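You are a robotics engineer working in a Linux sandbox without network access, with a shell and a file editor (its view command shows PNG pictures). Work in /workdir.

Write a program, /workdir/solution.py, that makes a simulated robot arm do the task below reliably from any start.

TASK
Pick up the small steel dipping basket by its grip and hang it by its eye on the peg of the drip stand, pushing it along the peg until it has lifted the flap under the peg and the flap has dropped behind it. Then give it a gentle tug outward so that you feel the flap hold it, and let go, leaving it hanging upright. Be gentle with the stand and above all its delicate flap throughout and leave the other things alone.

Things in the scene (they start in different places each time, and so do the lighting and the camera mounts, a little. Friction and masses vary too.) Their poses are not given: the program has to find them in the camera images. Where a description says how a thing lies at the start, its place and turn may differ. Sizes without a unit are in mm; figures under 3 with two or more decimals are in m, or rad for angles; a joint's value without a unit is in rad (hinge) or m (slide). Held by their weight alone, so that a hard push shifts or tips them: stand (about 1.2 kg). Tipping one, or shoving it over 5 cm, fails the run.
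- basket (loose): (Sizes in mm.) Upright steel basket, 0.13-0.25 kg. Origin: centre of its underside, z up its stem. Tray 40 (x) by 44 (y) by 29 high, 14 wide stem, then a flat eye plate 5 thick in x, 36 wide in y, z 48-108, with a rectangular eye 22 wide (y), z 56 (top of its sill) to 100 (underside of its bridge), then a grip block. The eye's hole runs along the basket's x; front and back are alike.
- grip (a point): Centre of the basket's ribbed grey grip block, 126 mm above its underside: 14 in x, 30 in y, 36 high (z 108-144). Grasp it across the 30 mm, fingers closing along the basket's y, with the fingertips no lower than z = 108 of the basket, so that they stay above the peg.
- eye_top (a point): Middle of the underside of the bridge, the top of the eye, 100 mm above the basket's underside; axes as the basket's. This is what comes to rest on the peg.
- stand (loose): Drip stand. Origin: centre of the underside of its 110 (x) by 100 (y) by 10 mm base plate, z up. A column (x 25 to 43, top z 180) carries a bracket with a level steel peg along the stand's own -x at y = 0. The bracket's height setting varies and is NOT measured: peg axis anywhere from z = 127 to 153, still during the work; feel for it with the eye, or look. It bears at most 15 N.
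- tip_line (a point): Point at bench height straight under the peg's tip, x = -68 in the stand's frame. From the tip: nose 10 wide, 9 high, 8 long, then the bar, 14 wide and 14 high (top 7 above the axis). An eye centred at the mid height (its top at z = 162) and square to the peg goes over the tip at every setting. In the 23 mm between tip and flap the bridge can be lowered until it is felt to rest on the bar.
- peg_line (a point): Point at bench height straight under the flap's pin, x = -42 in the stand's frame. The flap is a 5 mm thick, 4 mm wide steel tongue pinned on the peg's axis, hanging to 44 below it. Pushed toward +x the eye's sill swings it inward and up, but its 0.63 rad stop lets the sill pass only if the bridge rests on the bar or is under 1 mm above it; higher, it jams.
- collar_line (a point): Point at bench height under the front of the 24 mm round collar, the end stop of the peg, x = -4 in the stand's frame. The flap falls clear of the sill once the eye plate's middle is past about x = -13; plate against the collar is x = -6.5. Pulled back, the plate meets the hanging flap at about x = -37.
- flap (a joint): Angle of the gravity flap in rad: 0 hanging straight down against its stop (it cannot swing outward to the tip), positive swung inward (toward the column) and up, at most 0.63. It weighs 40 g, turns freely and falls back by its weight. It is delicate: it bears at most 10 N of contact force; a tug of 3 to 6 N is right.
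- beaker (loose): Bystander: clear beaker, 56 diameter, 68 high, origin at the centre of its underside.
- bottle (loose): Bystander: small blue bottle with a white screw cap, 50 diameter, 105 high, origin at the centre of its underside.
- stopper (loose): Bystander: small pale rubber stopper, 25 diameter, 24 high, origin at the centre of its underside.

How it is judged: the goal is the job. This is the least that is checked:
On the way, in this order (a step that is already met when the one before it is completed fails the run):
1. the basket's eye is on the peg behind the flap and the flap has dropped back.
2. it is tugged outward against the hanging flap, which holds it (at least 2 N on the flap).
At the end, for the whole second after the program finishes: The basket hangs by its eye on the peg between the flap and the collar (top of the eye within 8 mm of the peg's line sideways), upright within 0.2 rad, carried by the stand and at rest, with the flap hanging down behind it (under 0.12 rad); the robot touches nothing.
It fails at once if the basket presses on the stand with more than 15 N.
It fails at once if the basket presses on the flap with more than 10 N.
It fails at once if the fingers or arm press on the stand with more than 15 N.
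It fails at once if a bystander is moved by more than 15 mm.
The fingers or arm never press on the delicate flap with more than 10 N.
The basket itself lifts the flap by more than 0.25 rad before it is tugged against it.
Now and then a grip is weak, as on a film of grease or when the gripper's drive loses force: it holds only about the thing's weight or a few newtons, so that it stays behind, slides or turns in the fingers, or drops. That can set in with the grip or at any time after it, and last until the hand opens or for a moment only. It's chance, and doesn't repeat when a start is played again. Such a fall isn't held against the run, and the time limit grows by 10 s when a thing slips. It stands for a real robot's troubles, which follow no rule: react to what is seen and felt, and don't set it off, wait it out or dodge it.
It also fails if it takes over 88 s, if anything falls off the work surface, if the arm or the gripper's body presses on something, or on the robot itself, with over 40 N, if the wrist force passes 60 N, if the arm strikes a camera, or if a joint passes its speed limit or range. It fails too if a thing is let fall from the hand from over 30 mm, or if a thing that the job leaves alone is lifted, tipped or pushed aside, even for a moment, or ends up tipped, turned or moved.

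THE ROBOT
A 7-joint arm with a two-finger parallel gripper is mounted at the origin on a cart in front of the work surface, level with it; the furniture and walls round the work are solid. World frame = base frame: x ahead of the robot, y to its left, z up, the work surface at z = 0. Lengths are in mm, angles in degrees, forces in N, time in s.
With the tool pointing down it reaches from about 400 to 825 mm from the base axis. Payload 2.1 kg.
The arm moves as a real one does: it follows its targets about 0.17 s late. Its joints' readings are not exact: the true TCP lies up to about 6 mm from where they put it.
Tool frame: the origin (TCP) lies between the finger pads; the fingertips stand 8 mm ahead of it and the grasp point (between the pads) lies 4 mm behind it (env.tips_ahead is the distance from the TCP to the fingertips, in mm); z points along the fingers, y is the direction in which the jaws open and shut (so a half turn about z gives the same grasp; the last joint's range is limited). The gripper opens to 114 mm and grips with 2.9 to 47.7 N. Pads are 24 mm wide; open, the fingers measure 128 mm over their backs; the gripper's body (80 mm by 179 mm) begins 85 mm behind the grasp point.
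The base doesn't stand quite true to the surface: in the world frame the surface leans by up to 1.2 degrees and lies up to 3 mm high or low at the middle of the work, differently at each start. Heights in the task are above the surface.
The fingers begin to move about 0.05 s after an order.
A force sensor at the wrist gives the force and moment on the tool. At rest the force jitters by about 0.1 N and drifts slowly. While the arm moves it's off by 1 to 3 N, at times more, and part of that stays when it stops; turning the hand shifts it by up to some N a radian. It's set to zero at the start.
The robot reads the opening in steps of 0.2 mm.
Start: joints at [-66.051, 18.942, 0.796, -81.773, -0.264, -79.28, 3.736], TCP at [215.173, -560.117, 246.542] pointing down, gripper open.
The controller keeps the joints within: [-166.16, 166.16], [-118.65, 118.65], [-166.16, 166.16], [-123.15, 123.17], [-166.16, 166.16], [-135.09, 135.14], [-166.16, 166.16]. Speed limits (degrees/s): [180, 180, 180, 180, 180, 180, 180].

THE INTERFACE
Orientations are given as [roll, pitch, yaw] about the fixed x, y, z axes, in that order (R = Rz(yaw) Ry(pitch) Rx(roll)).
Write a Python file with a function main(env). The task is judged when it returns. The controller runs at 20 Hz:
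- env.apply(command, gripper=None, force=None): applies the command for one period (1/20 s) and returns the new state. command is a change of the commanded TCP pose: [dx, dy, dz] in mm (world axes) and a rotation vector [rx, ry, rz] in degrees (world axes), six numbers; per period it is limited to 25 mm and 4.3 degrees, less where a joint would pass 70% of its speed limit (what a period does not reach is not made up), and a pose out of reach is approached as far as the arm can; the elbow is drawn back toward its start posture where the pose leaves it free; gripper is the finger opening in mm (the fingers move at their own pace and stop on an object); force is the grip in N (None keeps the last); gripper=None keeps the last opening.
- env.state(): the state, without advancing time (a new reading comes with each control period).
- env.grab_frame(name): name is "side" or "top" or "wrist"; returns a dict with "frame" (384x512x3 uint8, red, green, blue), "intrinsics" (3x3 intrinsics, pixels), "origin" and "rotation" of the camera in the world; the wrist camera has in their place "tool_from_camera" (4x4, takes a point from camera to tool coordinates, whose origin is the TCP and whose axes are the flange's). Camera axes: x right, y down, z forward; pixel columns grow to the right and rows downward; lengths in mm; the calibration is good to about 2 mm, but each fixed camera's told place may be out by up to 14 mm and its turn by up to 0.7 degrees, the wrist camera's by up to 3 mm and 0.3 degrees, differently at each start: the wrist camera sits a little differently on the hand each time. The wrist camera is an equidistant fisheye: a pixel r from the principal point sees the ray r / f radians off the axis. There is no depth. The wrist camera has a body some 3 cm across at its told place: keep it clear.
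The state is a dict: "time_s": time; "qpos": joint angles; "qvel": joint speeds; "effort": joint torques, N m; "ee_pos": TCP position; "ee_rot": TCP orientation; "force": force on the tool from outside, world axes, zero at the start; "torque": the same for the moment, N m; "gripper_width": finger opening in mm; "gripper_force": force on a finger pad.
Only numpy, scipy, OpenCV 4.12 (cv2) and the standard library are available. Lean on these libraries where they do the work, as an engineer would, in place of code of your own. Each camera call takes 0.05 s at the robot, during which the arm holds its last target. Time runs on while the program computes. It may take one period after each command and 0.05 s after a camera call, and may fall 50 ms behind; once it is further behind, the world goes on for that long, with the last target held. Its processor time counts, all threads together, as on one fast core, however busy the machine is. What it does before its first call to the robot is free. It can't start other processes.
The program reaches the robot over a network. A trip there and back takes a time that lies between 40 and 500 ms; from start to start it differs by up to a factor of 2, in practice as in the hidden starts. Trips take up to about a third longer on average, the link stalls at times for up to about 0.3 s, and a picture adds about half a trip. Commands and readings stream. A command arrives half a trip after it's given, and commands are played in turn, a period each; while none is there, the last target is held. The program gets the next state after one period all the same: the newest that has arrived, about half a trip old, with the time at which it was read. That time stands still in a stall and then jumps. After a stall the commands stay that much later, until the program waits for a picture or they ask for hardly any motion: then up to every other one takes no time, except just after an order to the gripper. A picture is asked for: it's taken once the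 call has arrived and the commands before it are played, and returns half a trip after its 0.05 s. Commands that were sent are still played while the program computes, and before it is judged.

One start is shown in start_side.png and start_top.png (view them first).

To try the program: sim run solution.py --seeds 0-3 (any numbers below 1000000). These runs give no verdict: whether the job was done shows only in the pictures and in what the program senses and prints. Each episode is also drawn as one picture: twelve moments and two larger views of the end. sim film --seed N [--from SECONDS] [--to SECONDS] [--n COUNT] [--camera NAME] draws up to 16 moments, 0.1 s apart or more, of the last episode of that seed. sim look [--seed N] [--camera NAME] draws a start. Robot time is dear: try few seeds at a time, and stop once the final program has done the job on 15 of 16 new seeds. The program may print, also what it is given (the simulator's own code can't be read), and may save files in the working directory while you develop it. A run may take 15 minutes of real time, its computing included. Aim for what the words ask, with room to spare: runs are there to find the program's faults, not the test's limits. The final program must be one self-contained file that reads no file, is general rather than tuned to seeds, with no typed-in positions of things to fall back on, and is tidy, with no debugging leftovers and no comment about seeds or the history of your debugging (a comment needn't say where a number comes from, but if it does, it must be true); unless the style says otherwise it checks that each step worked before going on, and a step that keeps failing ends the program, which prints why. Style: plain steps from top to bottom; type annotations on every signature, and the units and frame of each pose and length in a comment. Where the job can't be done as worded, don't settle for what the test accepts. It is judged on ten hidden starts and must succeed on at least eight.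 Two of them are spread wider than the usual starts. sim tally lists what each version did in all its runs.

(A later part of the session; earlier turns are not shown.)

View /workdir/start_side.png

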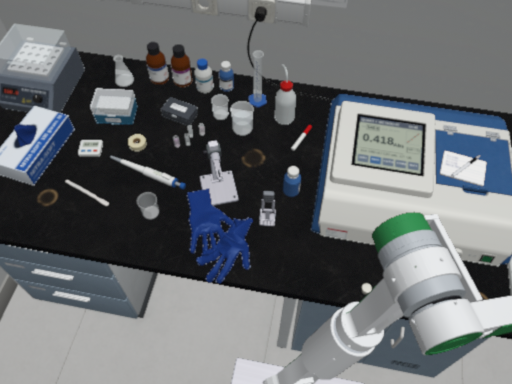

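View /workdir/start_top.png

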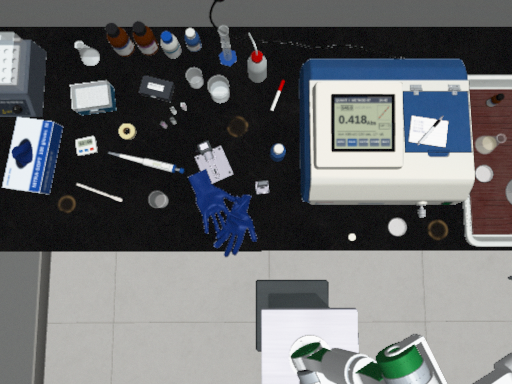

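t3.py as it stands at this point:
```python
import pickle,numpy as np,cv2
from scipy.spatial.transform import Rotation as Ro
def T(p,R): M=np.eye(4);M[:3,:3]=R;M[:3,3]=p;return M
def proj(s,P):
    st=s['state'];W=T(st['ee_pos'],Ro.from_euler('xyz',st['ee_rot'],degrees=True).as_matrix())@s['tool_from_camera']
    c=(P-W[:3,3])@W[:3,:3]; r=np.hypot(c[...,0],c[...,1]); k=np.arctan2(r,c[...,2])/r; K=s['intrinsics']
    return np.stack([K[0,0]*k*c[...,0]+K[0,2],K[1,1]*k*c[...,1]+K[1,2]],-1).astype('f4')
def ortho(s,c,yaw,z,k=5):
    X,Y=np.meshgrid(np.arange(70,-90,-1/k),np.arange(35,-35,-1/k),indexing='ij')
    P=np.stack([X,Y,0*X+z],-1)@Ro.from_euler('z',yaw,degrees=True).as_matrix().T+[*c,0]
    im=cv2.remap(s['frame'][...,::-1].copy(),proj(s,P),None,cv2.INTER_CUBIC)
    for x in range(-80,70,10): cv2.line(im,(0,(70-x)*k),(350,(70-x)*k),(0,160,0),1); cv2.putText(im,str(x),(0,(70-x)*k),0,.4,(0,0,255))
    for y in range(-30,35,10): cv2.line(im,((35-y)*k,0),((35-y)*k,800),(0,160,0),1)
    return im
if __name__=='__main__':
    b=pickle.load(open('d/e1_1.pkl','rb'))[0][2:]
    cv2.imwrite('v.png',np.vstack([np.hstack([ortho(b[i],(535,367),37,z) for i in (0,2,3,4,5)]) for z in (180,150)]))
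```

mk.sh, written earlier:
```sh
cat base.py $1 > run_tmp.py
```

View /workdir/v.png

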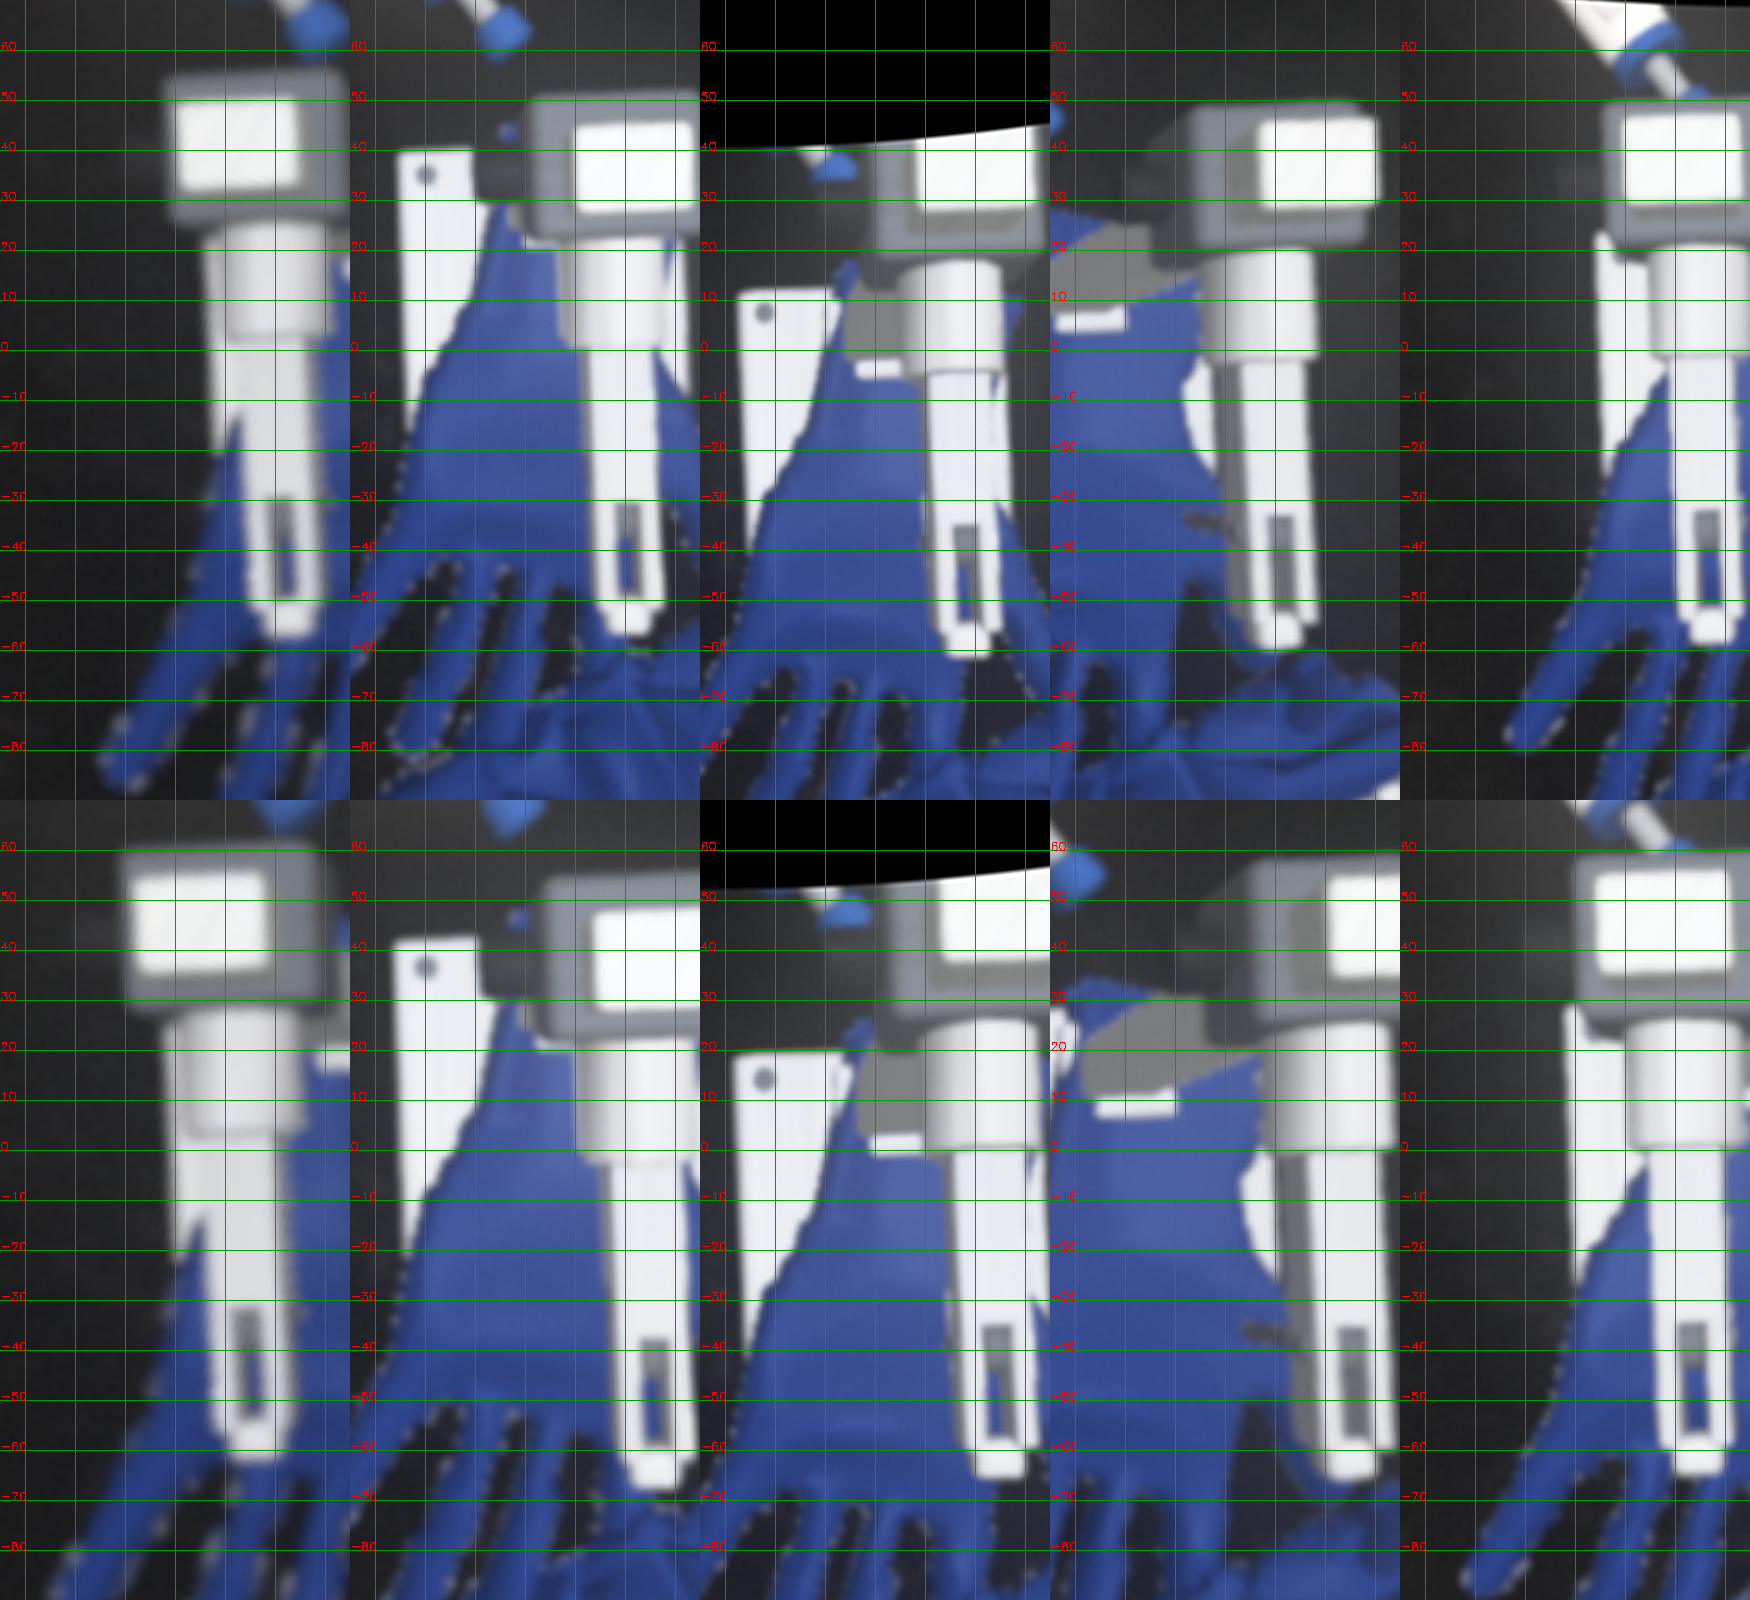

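```bash
cd /workdir; cat > e2.py <<'E'
def main(env):
    a=Arm(env)
    S,ys,B,yb=((535,350),39,(488,178),-70)
    def burst(n):
        for i in range(n):
            fr=env.grab_frame('wrist'); fr['state']=env.state(); fr['name']='wrist'; a.shots.append(fr); print(fr['state']['time_s'],fr['state']['ee_pos'],fr['state']['ee_rot']); a.wait(.05)
        print()
    a.move([420,-330,360],down(-38),v=400); a.move([520,250,340],down(25),v=400); a.wait(.3); burst(4)
    u=np.array([np.cos(np.radians(ys)),np.sin(np.radians(ys))]); n=np.array([-u[1],u[0]])
    for dx,dy,z in((-60,70,230),(-60,-70,230),(-60,70,230),(-60,0,340),(-130,0,230),(-20,0,230)):
        a.move([*(S+dx*u+dy*n),z],down(ys)); a.wait(.3); burst(3)
    a.save('e2')
E
sh mk.sh e2.py; sim run run_tmp.py --seeds 1
cat > t4.py <<'E'
import pickle,numpy as np,cv2,sys
from t3 import *
np.set_printoptions(precision=2,suppress=True,linewidth=200)
sh=pickle.load(open('d/e2.pkl','rb'))[0]
for s in sh:
    k=4;X,Y=np.meshgrid(np.arange(540,590,1/k),np.arange(350,410,1/k),indexing='ij')
    im=cv2.remap(s['frame'][...,0].copy(),proj(s,np.stack([X,Y,0*X+180],-1)),None,cv2.INTER_CUBIC)
    n,l,st,c=cv2.connectedComponentsWithStats((im>190).astype('u1'))
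    i=1+np.argmin(abs(st[1:,4]/k/k-432))
    print(round(s['state']['time_s'],2),s['state']['ee_pos'],X[l==i].mean().round(2),Y[l==i].mean().round(2),st[i,4]/k/k)
E
python3 t4.py
```

```text
seed 1: ran (18.78 s)
  peaks (forces smoothed over 0.04 s; joint_speed as a share of its limit): {'wrist_N': 1.67, 'joint_speed': 0.25}
  printed:
    3.9333 [517.3  244.61 342.19] [179.58   0.2   24.63]
    4.2833 [517.64 248.15 342.16] [179.68  -0.05  24.93]
    4.65 [518.08 248.17 342.19] [179.69  -0.12  24.91]
    5.0 [518.12 248.24 342.19] [179.7   -0.13  24.91]
    
    6.5083 [443.96 360.2  231.78] [179.57   0.1   38.48]
    6.8667 [440.45 365.93 231.25] [179.72  -0.    39.13]
    7.225 [443.31 363.36 232.01] [179.67  -0.09  38.74]
    
    8.5333 [529.11 259.46 232.2 ] [179.8   -0.17  39.18]
    8.8917 [530.36 256.56 232.21] [179.71  -0.14  38.95]
    9.25 [530.56 256.1  232.19] [179.7   -0.13  38.91]
    
    10.5667 [441.84 363.6  232.01] [179.65   0.14  38.85]
    10.925 [442.25 364.35 232.13] [179.68  -0.06  38.87]
    11.275 [442.1  364.59 232.12] [179.69  -0.1   38.91]
    
    12.5917 [485.13 311.88 342.96] [179.74  -0.21  39.15]
    12.9417 [486.39 310.47 342.32] [179.7   -0.14  38.94]
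    13.3 [486.47 310.45 342.17] [179.69  -0.12  38.92]
    
    14.6167 [432.59 266.87 232.49] [179.7   -0.15  38.92]
    14.9833 [432.16 266.51 232.27] [179.7   -0.14  38.92]
    15.35 [432.07 266.44 232.26] [179.7   -0.14  38.92]
    
    16.5667 [517.27 335.87 232.4 ] [179.69  -0.23  38.95]
    16.9167 [516.56 334.84 232.22] [179.7    0.08  38.91]
    17.2667 [517.4  335.49 232.18] [179.7   -0.08  38.91]
seed 1 drawn, picture: /workdir/pics/film_5_1.png
1 run
3.93 [517.3  244.61 342.19] 574.22 376.01 383.75
4.28 [517.64 248.15 342.16] 577.03 376.21 394.875
4.65 [518.08 248.17 342.19] 576.8 375.89 400.1875
5.0 [518.12 248.24 342.19] 576.68 375.89 397.5
6.51 [443.96 360.2  231.78] 576.88 370.44 390.8125
6.87 [440.45 365.93 231.25] 575.6 376.84 396.8125
7.22 [443.31 363.36 232.01] 576.49 375.41 399.1875
8.53 [529.11 259.46 232.2 ] 576.04 377.07 415.0
8.89 [530.36 256.56 232.21] 577.5 374.84 415.1875
9.25 [530.56 256.1  232.19] 577.13 375.42 411.6875
10.57 [441.84 363.6  232.01] 574.51 372.29 398.75
10.93 [442.25 364.35 232.13] 576.32 375.27 397.125
11.28 [442.1  364.59 232.12] 576.22 375.03 399.1875
12.59 [485.13 311.88 342.96] 576.1 374.72 423.25
12.94 [486.39 310.47 342.32] 576.69 374.63 422.6875
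13.3 [486.47 310.45 342.17] 576.2 375.19 419.75
14.62 [432.59 266.87 232.49] 551.76 356.26 256.8125
14.98 [432.16 266.51 232.27] 552.15 356.45 265.0625
15.35 [432.07 266.44 232.26] 552.15 356.45 265.25
16.57 [517.27 335.87 232.4 ] 556.3 359.73 440.875
16.92 [516.56 334.84 232.22] 555.87 359.53 432.875
17.27 [517.4  335.49 232.18] 556.07 359.67 439.6875
```

```bash
cd /workdir; cat > e3.py <<'E'
def polar(r,az,z): return [r*np.cos(np.radians(az)),r*np.sin(np.radians(az)),z]
def mj(a,p,R,T):
    p0,R0=a.p.copy(),a.R; p=np.array(p,float); rv=(R*R0.inv()).as_rotvec(); n=int(T*20)
    for i in range(1,n+1):
        s=i/n; s=s**3*(10-15*s+6*s*s); a.step(p0+s*(p-p0),Ro.from_rotvec(s*rv)*R0)
def main(env):
    a=Arm(env)
    p0=a.p.copy();R0=a.R;r0=np.hypot(*p0[:2]);az0=np.degrees(np.arctan2(p0[1],p0[0])); n=64
    rv=(down(20)*R0.inv()).as_rotvec()
    for i in range(1,n+1):
        s=i/n; s=s**3*(10-15*s+6*s*s)
        a.step(np.array(polar(r0+s*(490-r0),az0+s*(16-az0),p0[2]+min(1,3*s)*(380-p0[2]))),Ro.from_rotvec(s*rv)*R0)
    a.wait(.3);a.shot()
    mj(a,polar(600,22,380),down(25),1.2); a.wait(.3);a.shot()
    mj(a,polar(560,33,380),down(25),1.2); a.wait(.3);a.shot()
    a.save('e3_%.2f'%time.time())
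E
sh mk.sh e3.py; sim run run_tmp.py --seeds 10,11,14,19,30,34,35,38 | grep -v '^seed.*drawn'; python3 -c "
import pickle,glob,numpy as np,cv2
ims=[np.vstack([s['frame'][...,::-1] for s in pickle.load(open(f,'rb'))[0]]) for f in sorted(glob.glob('d/e3_*'))]
cv2.imwrite('v.png',np.vstack([np.hstack(ims[:4]),np.hstack(ims[4:])]))"
```

View /workdir/v.png

```text
seed 10: ran (10.12 s)
  peaks (forces smoothed over 0.04 s; joint_speed as a share of its limit): {'wrist_N': 2.43, 'joint_speed': 0.2}
  printed:
    4.2417 [471.02 135.06 380.  ] [-0.19 -1.94  1.84] [179.96  -0.26  19.93] [ 1.82 -2.91  0.05] [  4.1    1.96  16.99 -84.79  -0.62 -93.07   1.11]
    6.4667 [556.31 224.76 380.  ] [-0.49 -2.14  1.94] [179.95  -0.2   24.93] [ 1.74 -2.86  0.04] [ 16.17  16.34  12.93 -67.83  -3.69 -96.01   3.26]
    8.6833 [469.66 305.   380.  ] [-0.56 -2.25  1.92] [179.94  -0.25  24.93] [ 1.83 -3.16 -0.11] [ 29.7   11.6    8.86 -73.81  -1.9  -94.48  13.29]
seed 11: ran (10.19 s)
  peaks (forces smoothed over 0.04 s; joint_speed as a share of its limit): {'wrist_N': 0.96, 'joint_speed': 0.2}
  printed:
    4.1833 [471.02 135.06 380.  ] [-3.85 -0.5   0.17] [179.68   0.15  19.86] [ 2.53  1.86 -0.09] [  4.57   1.85  16.98 -85.14  -0.86 -93.25   1.63]
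    6.45 [556.31 224.76 380.  ] [-3.93 -0.4   0.27] [179.67   0.16  24.88] [2.5  2.09 0.41] [ 16.65  16.26  12.85 -68.17  -3.91 -96.13   3.71]
    8.7167 [469.66 305.   380.  ] [-5.79  2.04  0.22] [179.7    0.18  25.21] [ 2.66  2.46 -0.08] [ 30.36  11.65   8.98 -73.98  -2.06 -94.75  13.8 ]
seed 14: ran (9.95 s)
  peaks (forces smoothed over 0.04 s; joint_speed as a share of its limit): {'wrist_N': 1.06, 'joint_speed': 0.2}
  printed:
    4.1333 [471.02 135.06 380.  ] [-2.78 -1.11  0.01] [179.93  -0.02  19.81] [ 0.23  0.07 -0.13] [  4.28   1.84  16.99 -85.15  -0.61 -93.08   1.42]
    6.3417 [556.31 224.76 380.  ] [-2.84 -1.    0.12] [179.92  -0.01  24.83] [ 0.67 -0.03  0.08] [ 16.39  16.24  12.88 -68.2   -3.68 -95.93   3.56]
    8.5333 [469.66 305.   380.  ] [-4.4   1.01  0.08] [179.95  -0.01  25.09] [ 0.51  0.15 -0.03] [ 30.04  11.56   9.   -74.09  -1.85 -94.49  13.63]
seed 19: ran (10.05 s)
  peaks (forces smoothed over 0.04 s; joint_speed as a share of its limit): {'wrist_N': 0.93, 'joint_speed': 0.2}
  printed:
    4.1583 [471.02 135.06 380.  ] [-2.81 -0.87  0.  ] [179.94  -0.01  19.84] [-1.79 -0.31  0.01] [  4.33   1.86  16.96 -85.13  -0.61 -93.08   1.41]
    6.3833 [556.31 224.76 380.  ] [-2.86 -0.95  0.1 ] [179.93  -0.    24.83] [-1.92 -0.73 -0.25] [ 16.39  16.24  12.87 -68.19  -3.66 -95.94   3.55]
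    8.6083 [469.66 305.   380.  ] [-3.2  -1.2   0.11] [179.92   0.01  24.83] [-1.67 -0.7  -0.17] [ 29.94  11.57   8.83 -74.08  -1.84 -94.51  13.62]
seed 30: ran (10.13 s)
  peaks (forces smoothed over 0.04 s; joint_speed as a share of its limit): {'wrist_N': 0.95, 'joint_speed': 0.2}
  printed:
    4.175 [471.02 135.06 380.  ] [-3.79 -1.45  0.16] [179.69  -0.03  19.89] [-0.47 -3.18  0.02] [  4.47   1.7   16.92 -85.29  -0.81 -93.06   1.45]
    6.4167 [556.31 224.76 380.  ] [-3.83 -1.46  0.27] [179.68  -0.02  24.89] [-0.3  -3.22 -0.08] [ 16.54  16.08  12.81 -68.4   -3.87 -95.88   3.58]
    8.6667 [469.66 305.   380.  ] [-4.5  -0.98  0.23] [179.69  -0.02  24.97] [-0.22 -3.04 -0.09] [ 30.14  11.45   8.86 -74.23  -2.06 -94.51  13.69]
seed 34: ran (10.11 s)
  peaks (forces smoothed over 0.04 s; joint_speed as a share of its limit): {'wrist_N': 0.94, 'joint_speed': 0.19}
  printed:
    4.1667 [471.02 135.06 380.  ] [-0.77 -2.03  1.83] [179.95  -0.23  19.94] [ 1.   -0.23 -0.21] [  4.13   1.92  16.96 -84.84  -0.61 -93.1    1.1 ]
    6.4 [556.31 224.76 380.  ] [-0.65 -1.96  1.93] [179.95  -0.25  24.94] [ 1.08 -0.37  0.18] [ 16.19  16.29  12.92 -67.9   -3.68 -95.94   3.27]
    8.65 [469.66 305.   380.  ] [-1.09 -2.33  1.93] [179.94  -0.22  24.93] [ 1.08 -0.41 -0.15] [ 29.73  11.56   8.85 -73.86  -1.88 -94.51  13.31]
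seed 35: ran (10.19 s)
  peaks (forces smoothed over 0.04 s; joint_speed as a share of its limit): {'wrist_N': 0.94, 'joint_speed': 0.2}
  printed:
    4.1833 [471.02 135.06 380.  ] [-1.36 -2.1   4.25] [179.97  -0.46  19.89] [ 2.05  2.4  -0.03] [  4.11   1.7   16.93 -84.75  -0.54 -93.17   1.1 ]
    6.45 [556.31 224.76 380.  ] [-1.27 -2.1   4.36] [179.96  -0.48  24.89] [1.64 2.41 0.24] [ 16.19  16.08  12.9  -67.87  -3.63 -95.95   3.3 ]
    8.7083 [469.66 305.   380.  ] [-1.66 -2.39  4.32] [179.95  -0.45  24.88] [ 1.91  2.36 -0.21] [ 29.75  11.36   8.85 -73.81  -1.9  -94.53  13.39]
seed 38: ran (10.13 s)
  peaks (forces smoothed over 0.04 s; joint_speed as a share of its limit): {'wrist_N': 0.98, 'joint_speed': 0.19}
  printed:
    4.175 [471.02 135.06 380.  ] [-3.36 -1.25  0.17] [179.69  -0.03  19.92] [ 0.93  1.21 -0.25] [  4.47   1.75  16.94 -85.24  -0.82 -93.06   1.44]
    6.425 [556.31 224.76 380.  ] [-3.38 -1.31  0.28] [179.68  -0.03  24.92] [ 1.28  1.21 -0.01] [ 16.54  16.14  12.82 -68.33  -3.88 -95.9    3.55]
    8.675 [469.66 305.   380.  ] [-3.58 -1.47  0.25] [179.68  -0.04  24.91] [0.94 1.3  0.14] [ 30.13  11.51   8.77 -74.16  -2.07 -94.5   13.65]
8 run
```

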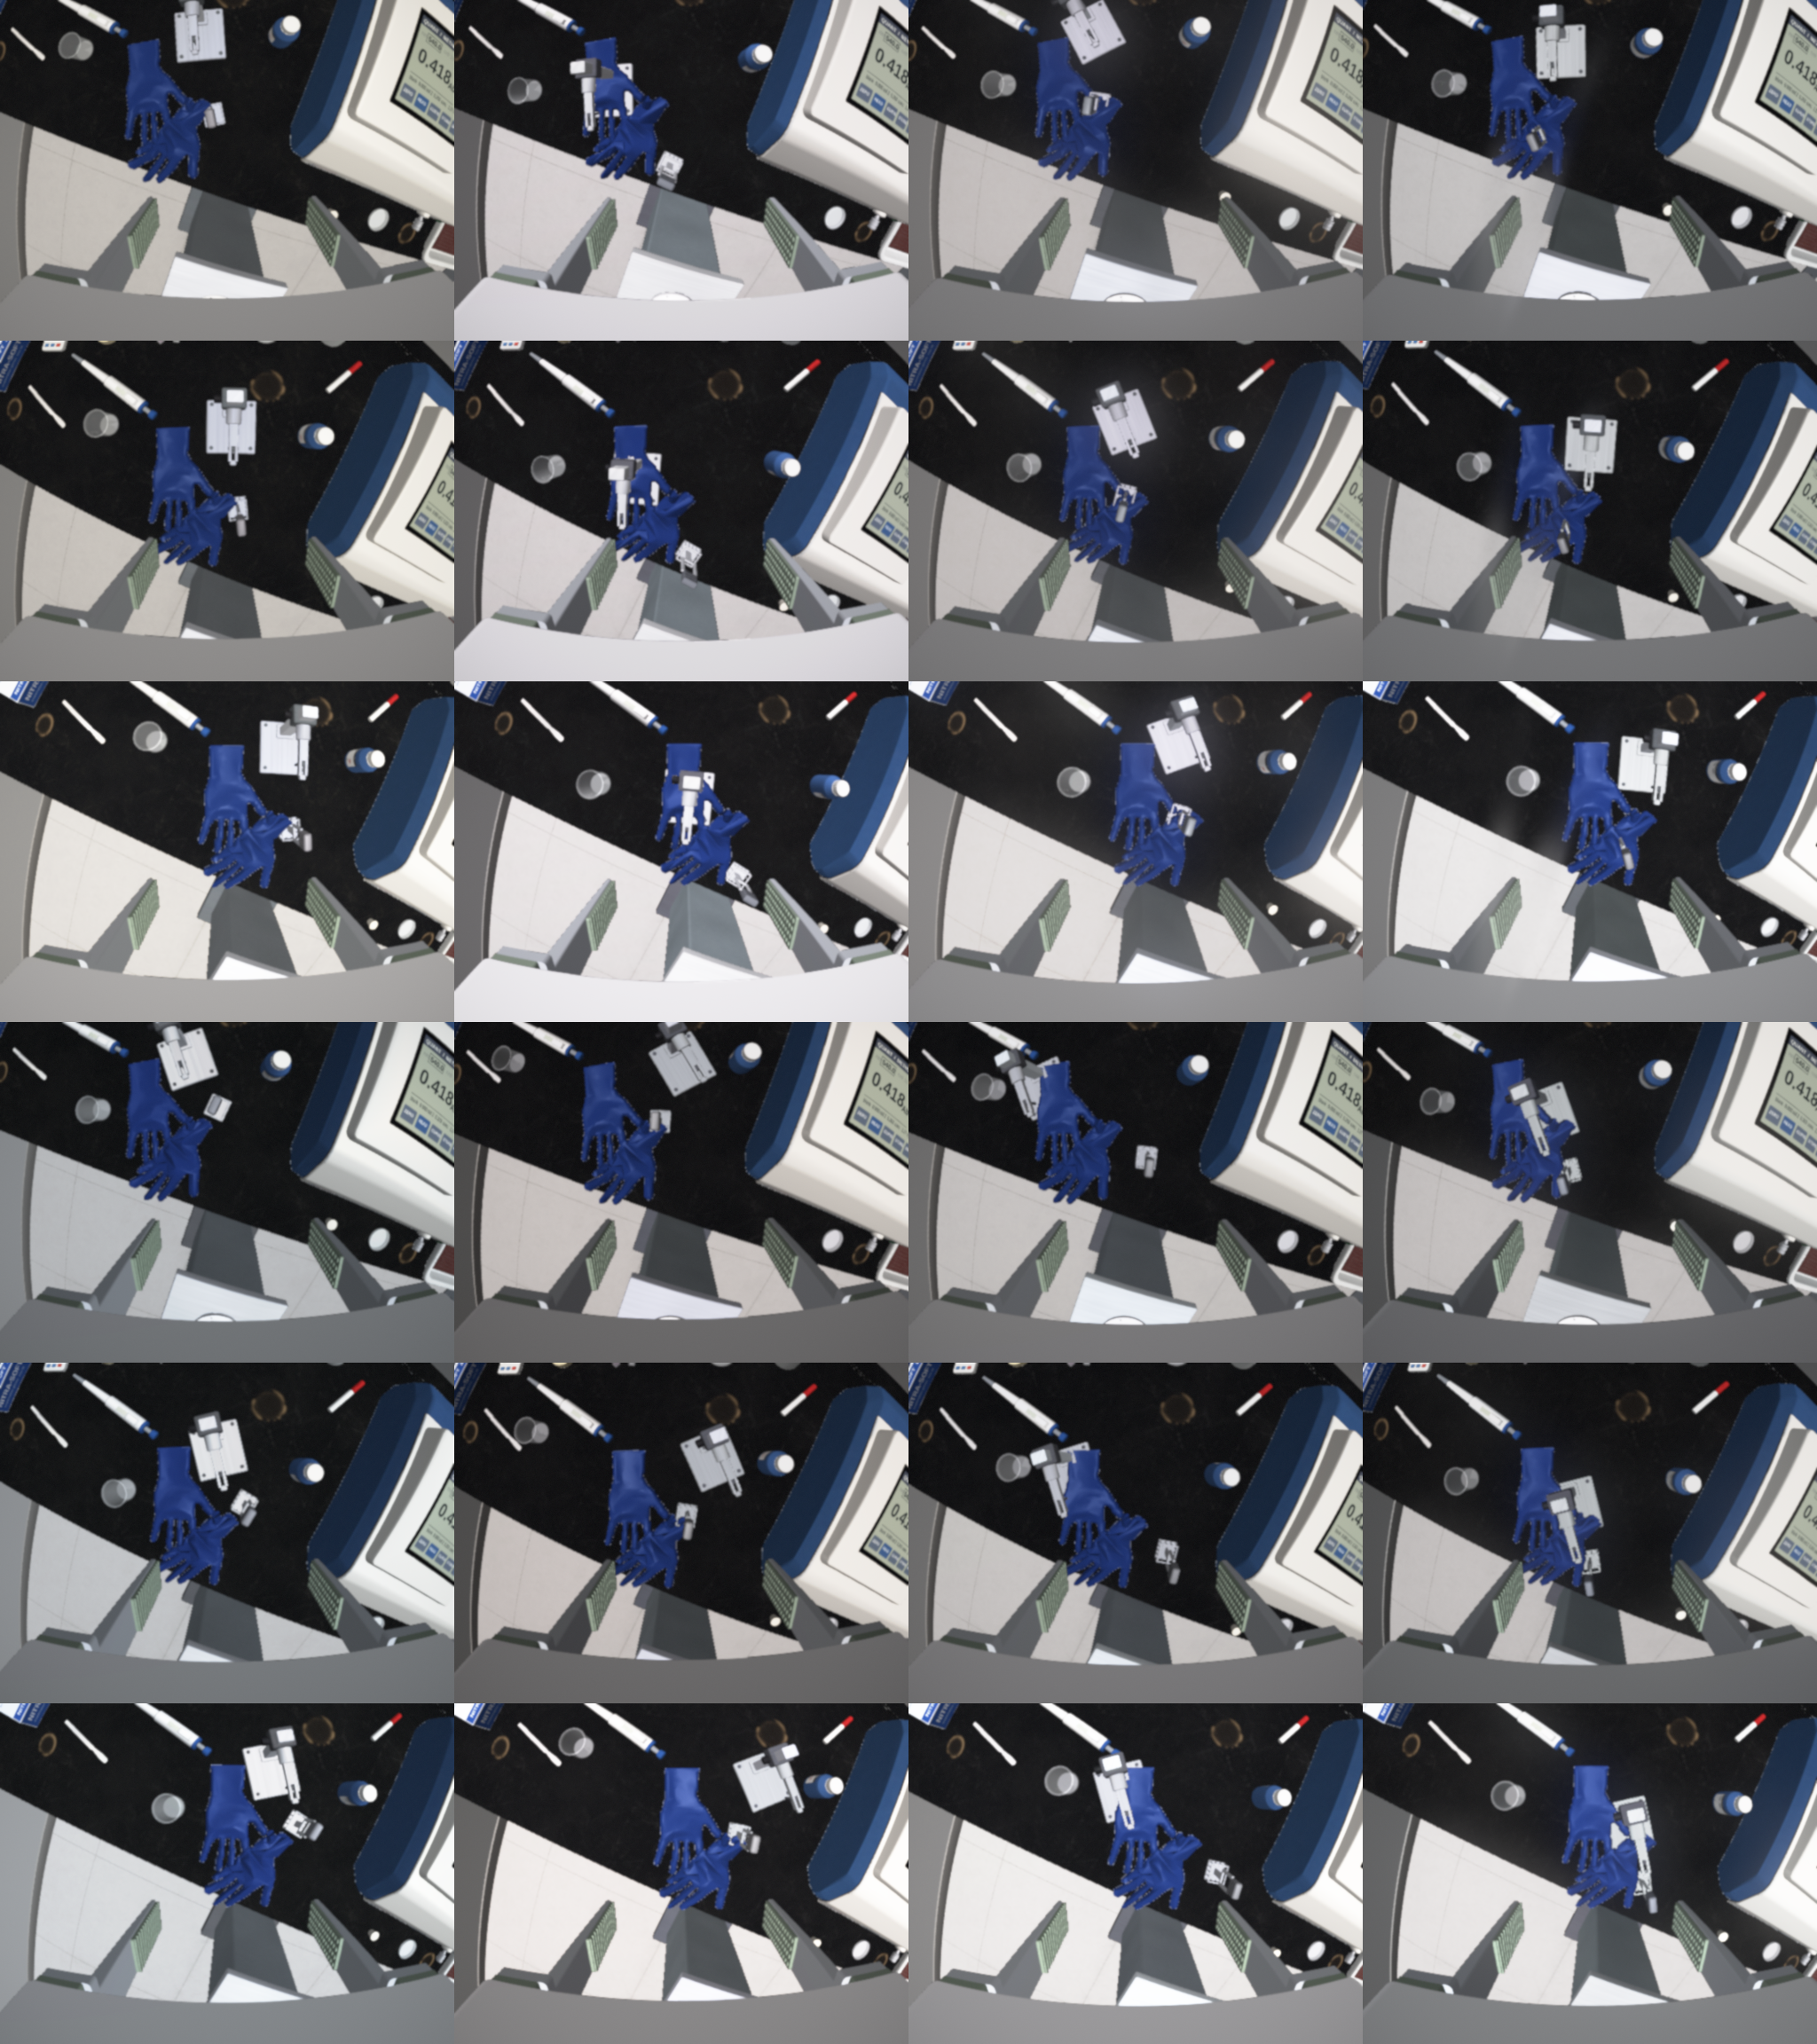

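```bash
cd /workdir; cat > vis.py <<'E'
from __future__ import annotations

from dataclasses import dataclass
from typing import Any, Callable

import cv2
import numpy as np
from scipy.ndimage import map_coordinates
from scipy.optimize import least_squares
from scipy.spatial.transform import Rotation

Array = np.ndarray

def pose(xyz: Any = (0, 0, 0), rpy: Any = (0, 0, 0)) -> Array:
    """4x4 pose from a position (mm) and roll, pitch, yaw (degrees), in the same frame."""
    matrix = np.eye(4)
    matrix[:3, :3] = Rotation.from_euler("xyz", rpy, degrees=True).as_matrix()
    matrix[:3, 3] = xyz
    return matrix

def place(frame: Array, points: Any) -> Array:
    return np.asarray(points) @ frame[:3, :3].T + frame[:3, 3]

@dataclass
class Edges:
    points: Array
    along: Array
    darker: Array
    rides: Array
    ids: Array

def edges_of(lines):
    rows=[]
    for k,(x0,y0,x1,y1,z,rides) in enumerate(lines):
        length=np.hypot(x1-x0,y1-y0); dx,dy=(x1-x0)/length,(y1-y0)/length
        count=max(1,round(length/2))
        for s in (np.arange(count)+.5)/count:
            rows.append([x0+s*(x1-x0),y0+s*(y1-y0),z,dx,dy,0,dy,-dx,0,rides,k])
    t=np.array(rows)
    return Edges(t[:,:3],t[:,3:6],t[:,6:9],t[:,9],t[:,10])

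def rect(x0,x1,y0,y1,z,rides=0,trim=1.5):
    return [(x0+trim,y0,x1-trim,y0,z,rides),(x1,y0+trim,x1,y1-trim,z,rides),(x1-trim,y1,x0+trim,y1,z,rides),(x0,y1-trim,x0,y0+trim,z,rides)]
def flip(lines): return [(c,d,a,b,z,r) for a,b,c,d,z,r in lines]

STAND=edges_of(rect(25,43,-12,12,180)+[(-58,-7,-8,-7,7,1),(-8,7,-58,7,7,1),(-68,3,-68,-3,4,1)]+flip(rect(-60,-38,-2.7,2.7,7,1)))
BASKET=edges_of(rect(-6.5,6.5,-14.5,14.5,143,trim=2)+rect(-2.5,2.5,-11,11,56,trim=1)+[(2.5,15,2.5,18,108,0),(-2.5,18,-2.5,15,108,0),(2.5,-18,2.5,-15,108,0),(-2.5,-15,-2.5,-18,108,0),(2,18,-2,18,108,0),(-2,-18,2,-18,108,0)])

class View:
    def __init__(self, picture, state):
        self.red=picture["frame"][...,0].astype(np.float32)
        self.intrinsics=np.asarray(picture["intrinsics"])
        self.tool=pose(state["ee_pos"],state["ee_rot"])
        self.camera=self.tool@picture["tool_from_camera"]
        self.opening=state["gripper_width"]
    def project(self,points):
        rays=(points-self.camera[:3,3])@self.camera[:3,:3]
        off=np.hypot(rays[...,0],rays[...,1])+1e-9
        return rays[...,:2]*(np.arctan2(off,rays[...,2])/off)[...,None]*self.intrinsics[[0,1],[0,1]]+self.intrinsics[:2,2]
    def shows(self,points):
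        u,v=np.moveaxis(self.project(points),-1,0)
        seen=(u>5)&(u<506)&(v>5)&(v<305)
        for side in (-1,1):
            lo,hi=sorted((side*(self.opening/2-1),side*(self.opening/2+12)))
            seen&=~hidden(self.tool,(-14,lo,-90),(14,hi,10),self.camera[:3,3],points)
        return seen

def hidden(frame,low,high,eye,points):
    inv=np.linalg.inv(frame); start=place(inv,eye); rays=place(inv,points)-start+1e-9
    a,b=(np.array(low)-start)/rays,(np.array(high)-start)/rays
    enter,leave=np.minimum(a,b).max(-1),np.maximum(a,b).min(-1)
    return (enter<leave)&(enter<1)&(leave>0)

CELL=1.5
GX,GY=np.meshgrid(np.arange(320,780,CELL),np.arange(-40,560,CELL),indexing="ij")
def slope_map(views,z):
    ground=np.stack([GX,GY,np.full_like(GX,z)],-1)
    total=np.zeros((*GX.shape,2),np.float32); count=np.zeros(GX.shape,np.float32)
    for view in views:
        pixels=view.project(ground).astype(np.float32)
        flat=cv2.GaussianBlur(cv2.remap(view.red,pixels,None,cv2.INTER_LINEAR),(0,0),.8)
        slope=np.stack(np.gradient(flat,CELL),-1)
        slope/=np.sqrt((slope**2).sum(-1,keepdims=True)+6**2)
        seen=cv2.resize(view.shows(ground[::4,::4]).astype(np.float32),GX.shape[::-1])
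        total+=slope*seen[...,None]; count+=seen
    return total/np.maximum(count,2)[...,None]

def search(views,edges,yaws,rises,free=None):
    maps={}; best=np.full(GX.shape,-1.,np.float32); arg=np.zeros((*GX.shape,2))
    half=int(np.abs(edges.points[:,:2]).max()/CELL*1.2)+2
    for yaw in yaws:
        turn=pose(rpy=(0,0,yaw)); cells=np.round(place(turn,edges.points)[:,:2]/CELL).astype(int)+half
        brighter=-place(turn,edges.darker)[:,:2]
        for rise in rises:
            levels=edges.points[:,2]+rise*edges.rides
            score=np.zeros(GX.shape,np.float32)
            for z in np.unique(levels):
                if z not in maps: maps[z]=slope_map(views,z)
                kernel=np.zeros((2*half+1,2*half+1,2),np.float32)
                np.add.at(kernel,tuple(cells[levels==z].T),brighter[levels==z])
                for k in (0,1): score+=cv2.filter2D(maps[z][...,k],-1,kernel[...,k],borderType=cv2.BORDER_CONSTANT)
            score/=len(levels); m=score>best; best[m]=score[m]; arg[m]=yaw,rise
    if free is not None: best[~free]=-1
    out=[]
    for _ in range(4):
        i=np.unravel_index(best.argmax(),best.shape); out.append((best[i],GX[i],GY[i],*arg[i]))
        best[np.hypot(GX-GX[i],GY-GY[i])<20]=-1
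    return out
E
cat > t5.py <<'E'
import pickle,glob,time
from vis import *
cv2.setNumThreads(1)
np.set_printoptions(precision=2,suppress=True,linewidth=200)
ims=[]
for f in sorted(glob.glob('d/e3_*')):
    sh=pickle.load(open(f,'rb'))[0]; V=[View(s,s['state']) for s in sh]
    t=time.process_time(); S=search(V,STAND,np.arange(-30,91,5),[130,140,150]); t1=time.process_time()
    F=pose((*S[0][1:3],0),(0,0,S[0][3])); L=place(np.linalg.inv(F),np.stack([GX,GY,0*GX],-1))
    B=search(V,BASKET,np.arange(0,180,12),[0],~((L[...,0]>-78)&(L[...,0]<70)&(abs(L[...,1])<50)))
    print(t1-t,time.process_time()-t1);print(np.array(S).ravel());print(np.array(B).ravel())
    im=sh[1]['frame'][...,::-1].copy()
    for E,c in((STAND,S[0]),(BASKET,B[0])):
        P=place(pose((*c[1:3],0),(0,0,c[3])),E.points+np.outer(E.rides*c[4],[0,0,1]))
        for u in V[1].project(P): im[int(round(u[1])),int(round(u[0]))]=(0,0,255)
    ims.append(cv2.resize(im[20:300,130:360],None,fx=2,fy=2))
cv2.imwrite('v.png',np.vstack([np.hstack(ims[:4]),np.hstack(ims[4:])]))
E
OMP_NUM_THREADS=1 OPENBLAS_NUM_THREADS=1 python3 t5.py
```

View /workdir/v.png

```text
12.592394595 3.3547474180000005
[  0.68 656.   264.5   25.   140.     0.28 668.   248.    60.   150.     0.27 524.   191.    30.   140.     0.25 501.5   15.5   85.   130.  ]
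[  0.45 504.5  180.5  120.     0.     0.33 503.     8.    24.     0.     0.26 689.   131.   132.     0.     0.24 387.5  296.   108.     0.  ]
11.102196880000001 2.9635064060000005
[  0.7  507.5  315.5   20.   130.     0.3  533.   329.    25.   130.     0.27 539.   293.    90.   140.     0.27 482.   299.     5.   130.  ]
[  0.63 401.   143.     0.     0.     0.29 503.     8.    24.     0.     0.25 443.   480.5   48.     0.     0.24 381.5  299.    72.     0.  ]
11.277053363999997 2.971973221000006
[  0.68 645.5  297.5   45.   140.     0.29 666.5  318.5   45.   140.     0.29 528.5  239.    15.   130.     0.29 633.5  314.    40.   150.  ]
[  0.72 506.   233.   108.     0.     0.33 494.   431.   120.     0.     0.32 500.     6.5   36.     0.     0.27 527.   222.5    0.     0.  ]
10.876169421 2.9867950360000037
[  0.73 611.   254.    20.   140.     0.28 641.   264.5   20.   140.     0.27 464.   246.5   40.   130.     0.27 623.   237.5   50.   140.  ]
[  0.78 446.   230.   132.     0.     0.37 500.     5.    36.     0.     0.28 617.   423.5    0.     0.     0.27 672.5  116.   120.     0.  ]
11.612750364000007 3.057373877999993
[  0.63 633.5  288.5   40.   150.     0.32 650.   276.5   70.   150.     0.28 659.   303.5   35.   150.     0.26 632.   326.   -30.   140.  ]
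[  0.55 555.5  192.5   84.     0.     0.33 501.5    8.    36.     0.     0.3  489.5  419.   120.     0.     0.28 383.   300.5   60.     0.  ]
11.016255640000011 2.9996648749999935
[  0.77 660.5  204.5   50.   130.     0.27 650.   228.5    5.   150.     0.27 681.5  222.5   35.   130.     0.25 569.   -26.5  -25.   150.  ]
[  0.57 528.5  206.   108.     0.     0.3  501.5    6.5   36.     0.     0.27 614.   422.     0.     0.     0.26 696.5  107.   120.     0.  ]
11.370877431000011 2.919656016999994
[  0.93 549.5  372.5   40.   140.     0.38 531.5  354.5   35.   140.     0.31 572.   392.    40.   140.     0.27 501.5  120.5   10.   130.  ]
[  0.59 479.   117.5  108.     0.     0.34 501.5    3.5   36.     0.     0.3  378.5  299.    48.     0.     0.28 498.5  141.5  132.     0.  ]
10.88901125999999 3.281812105
[  0.94 521.   252.5   40.   150.     0.45 504.5  236.    35.   150.     0.35 545.   267.5   35.   150.     0.29 452.   189.5   35.   140.  ]
[  0.62 428.   170.   120.     0.     0.29 501.5    6.5   12.     0.     0.28 653.   102.5  132.     0.     0.26 527.   189.5  132.     0.  ]
```

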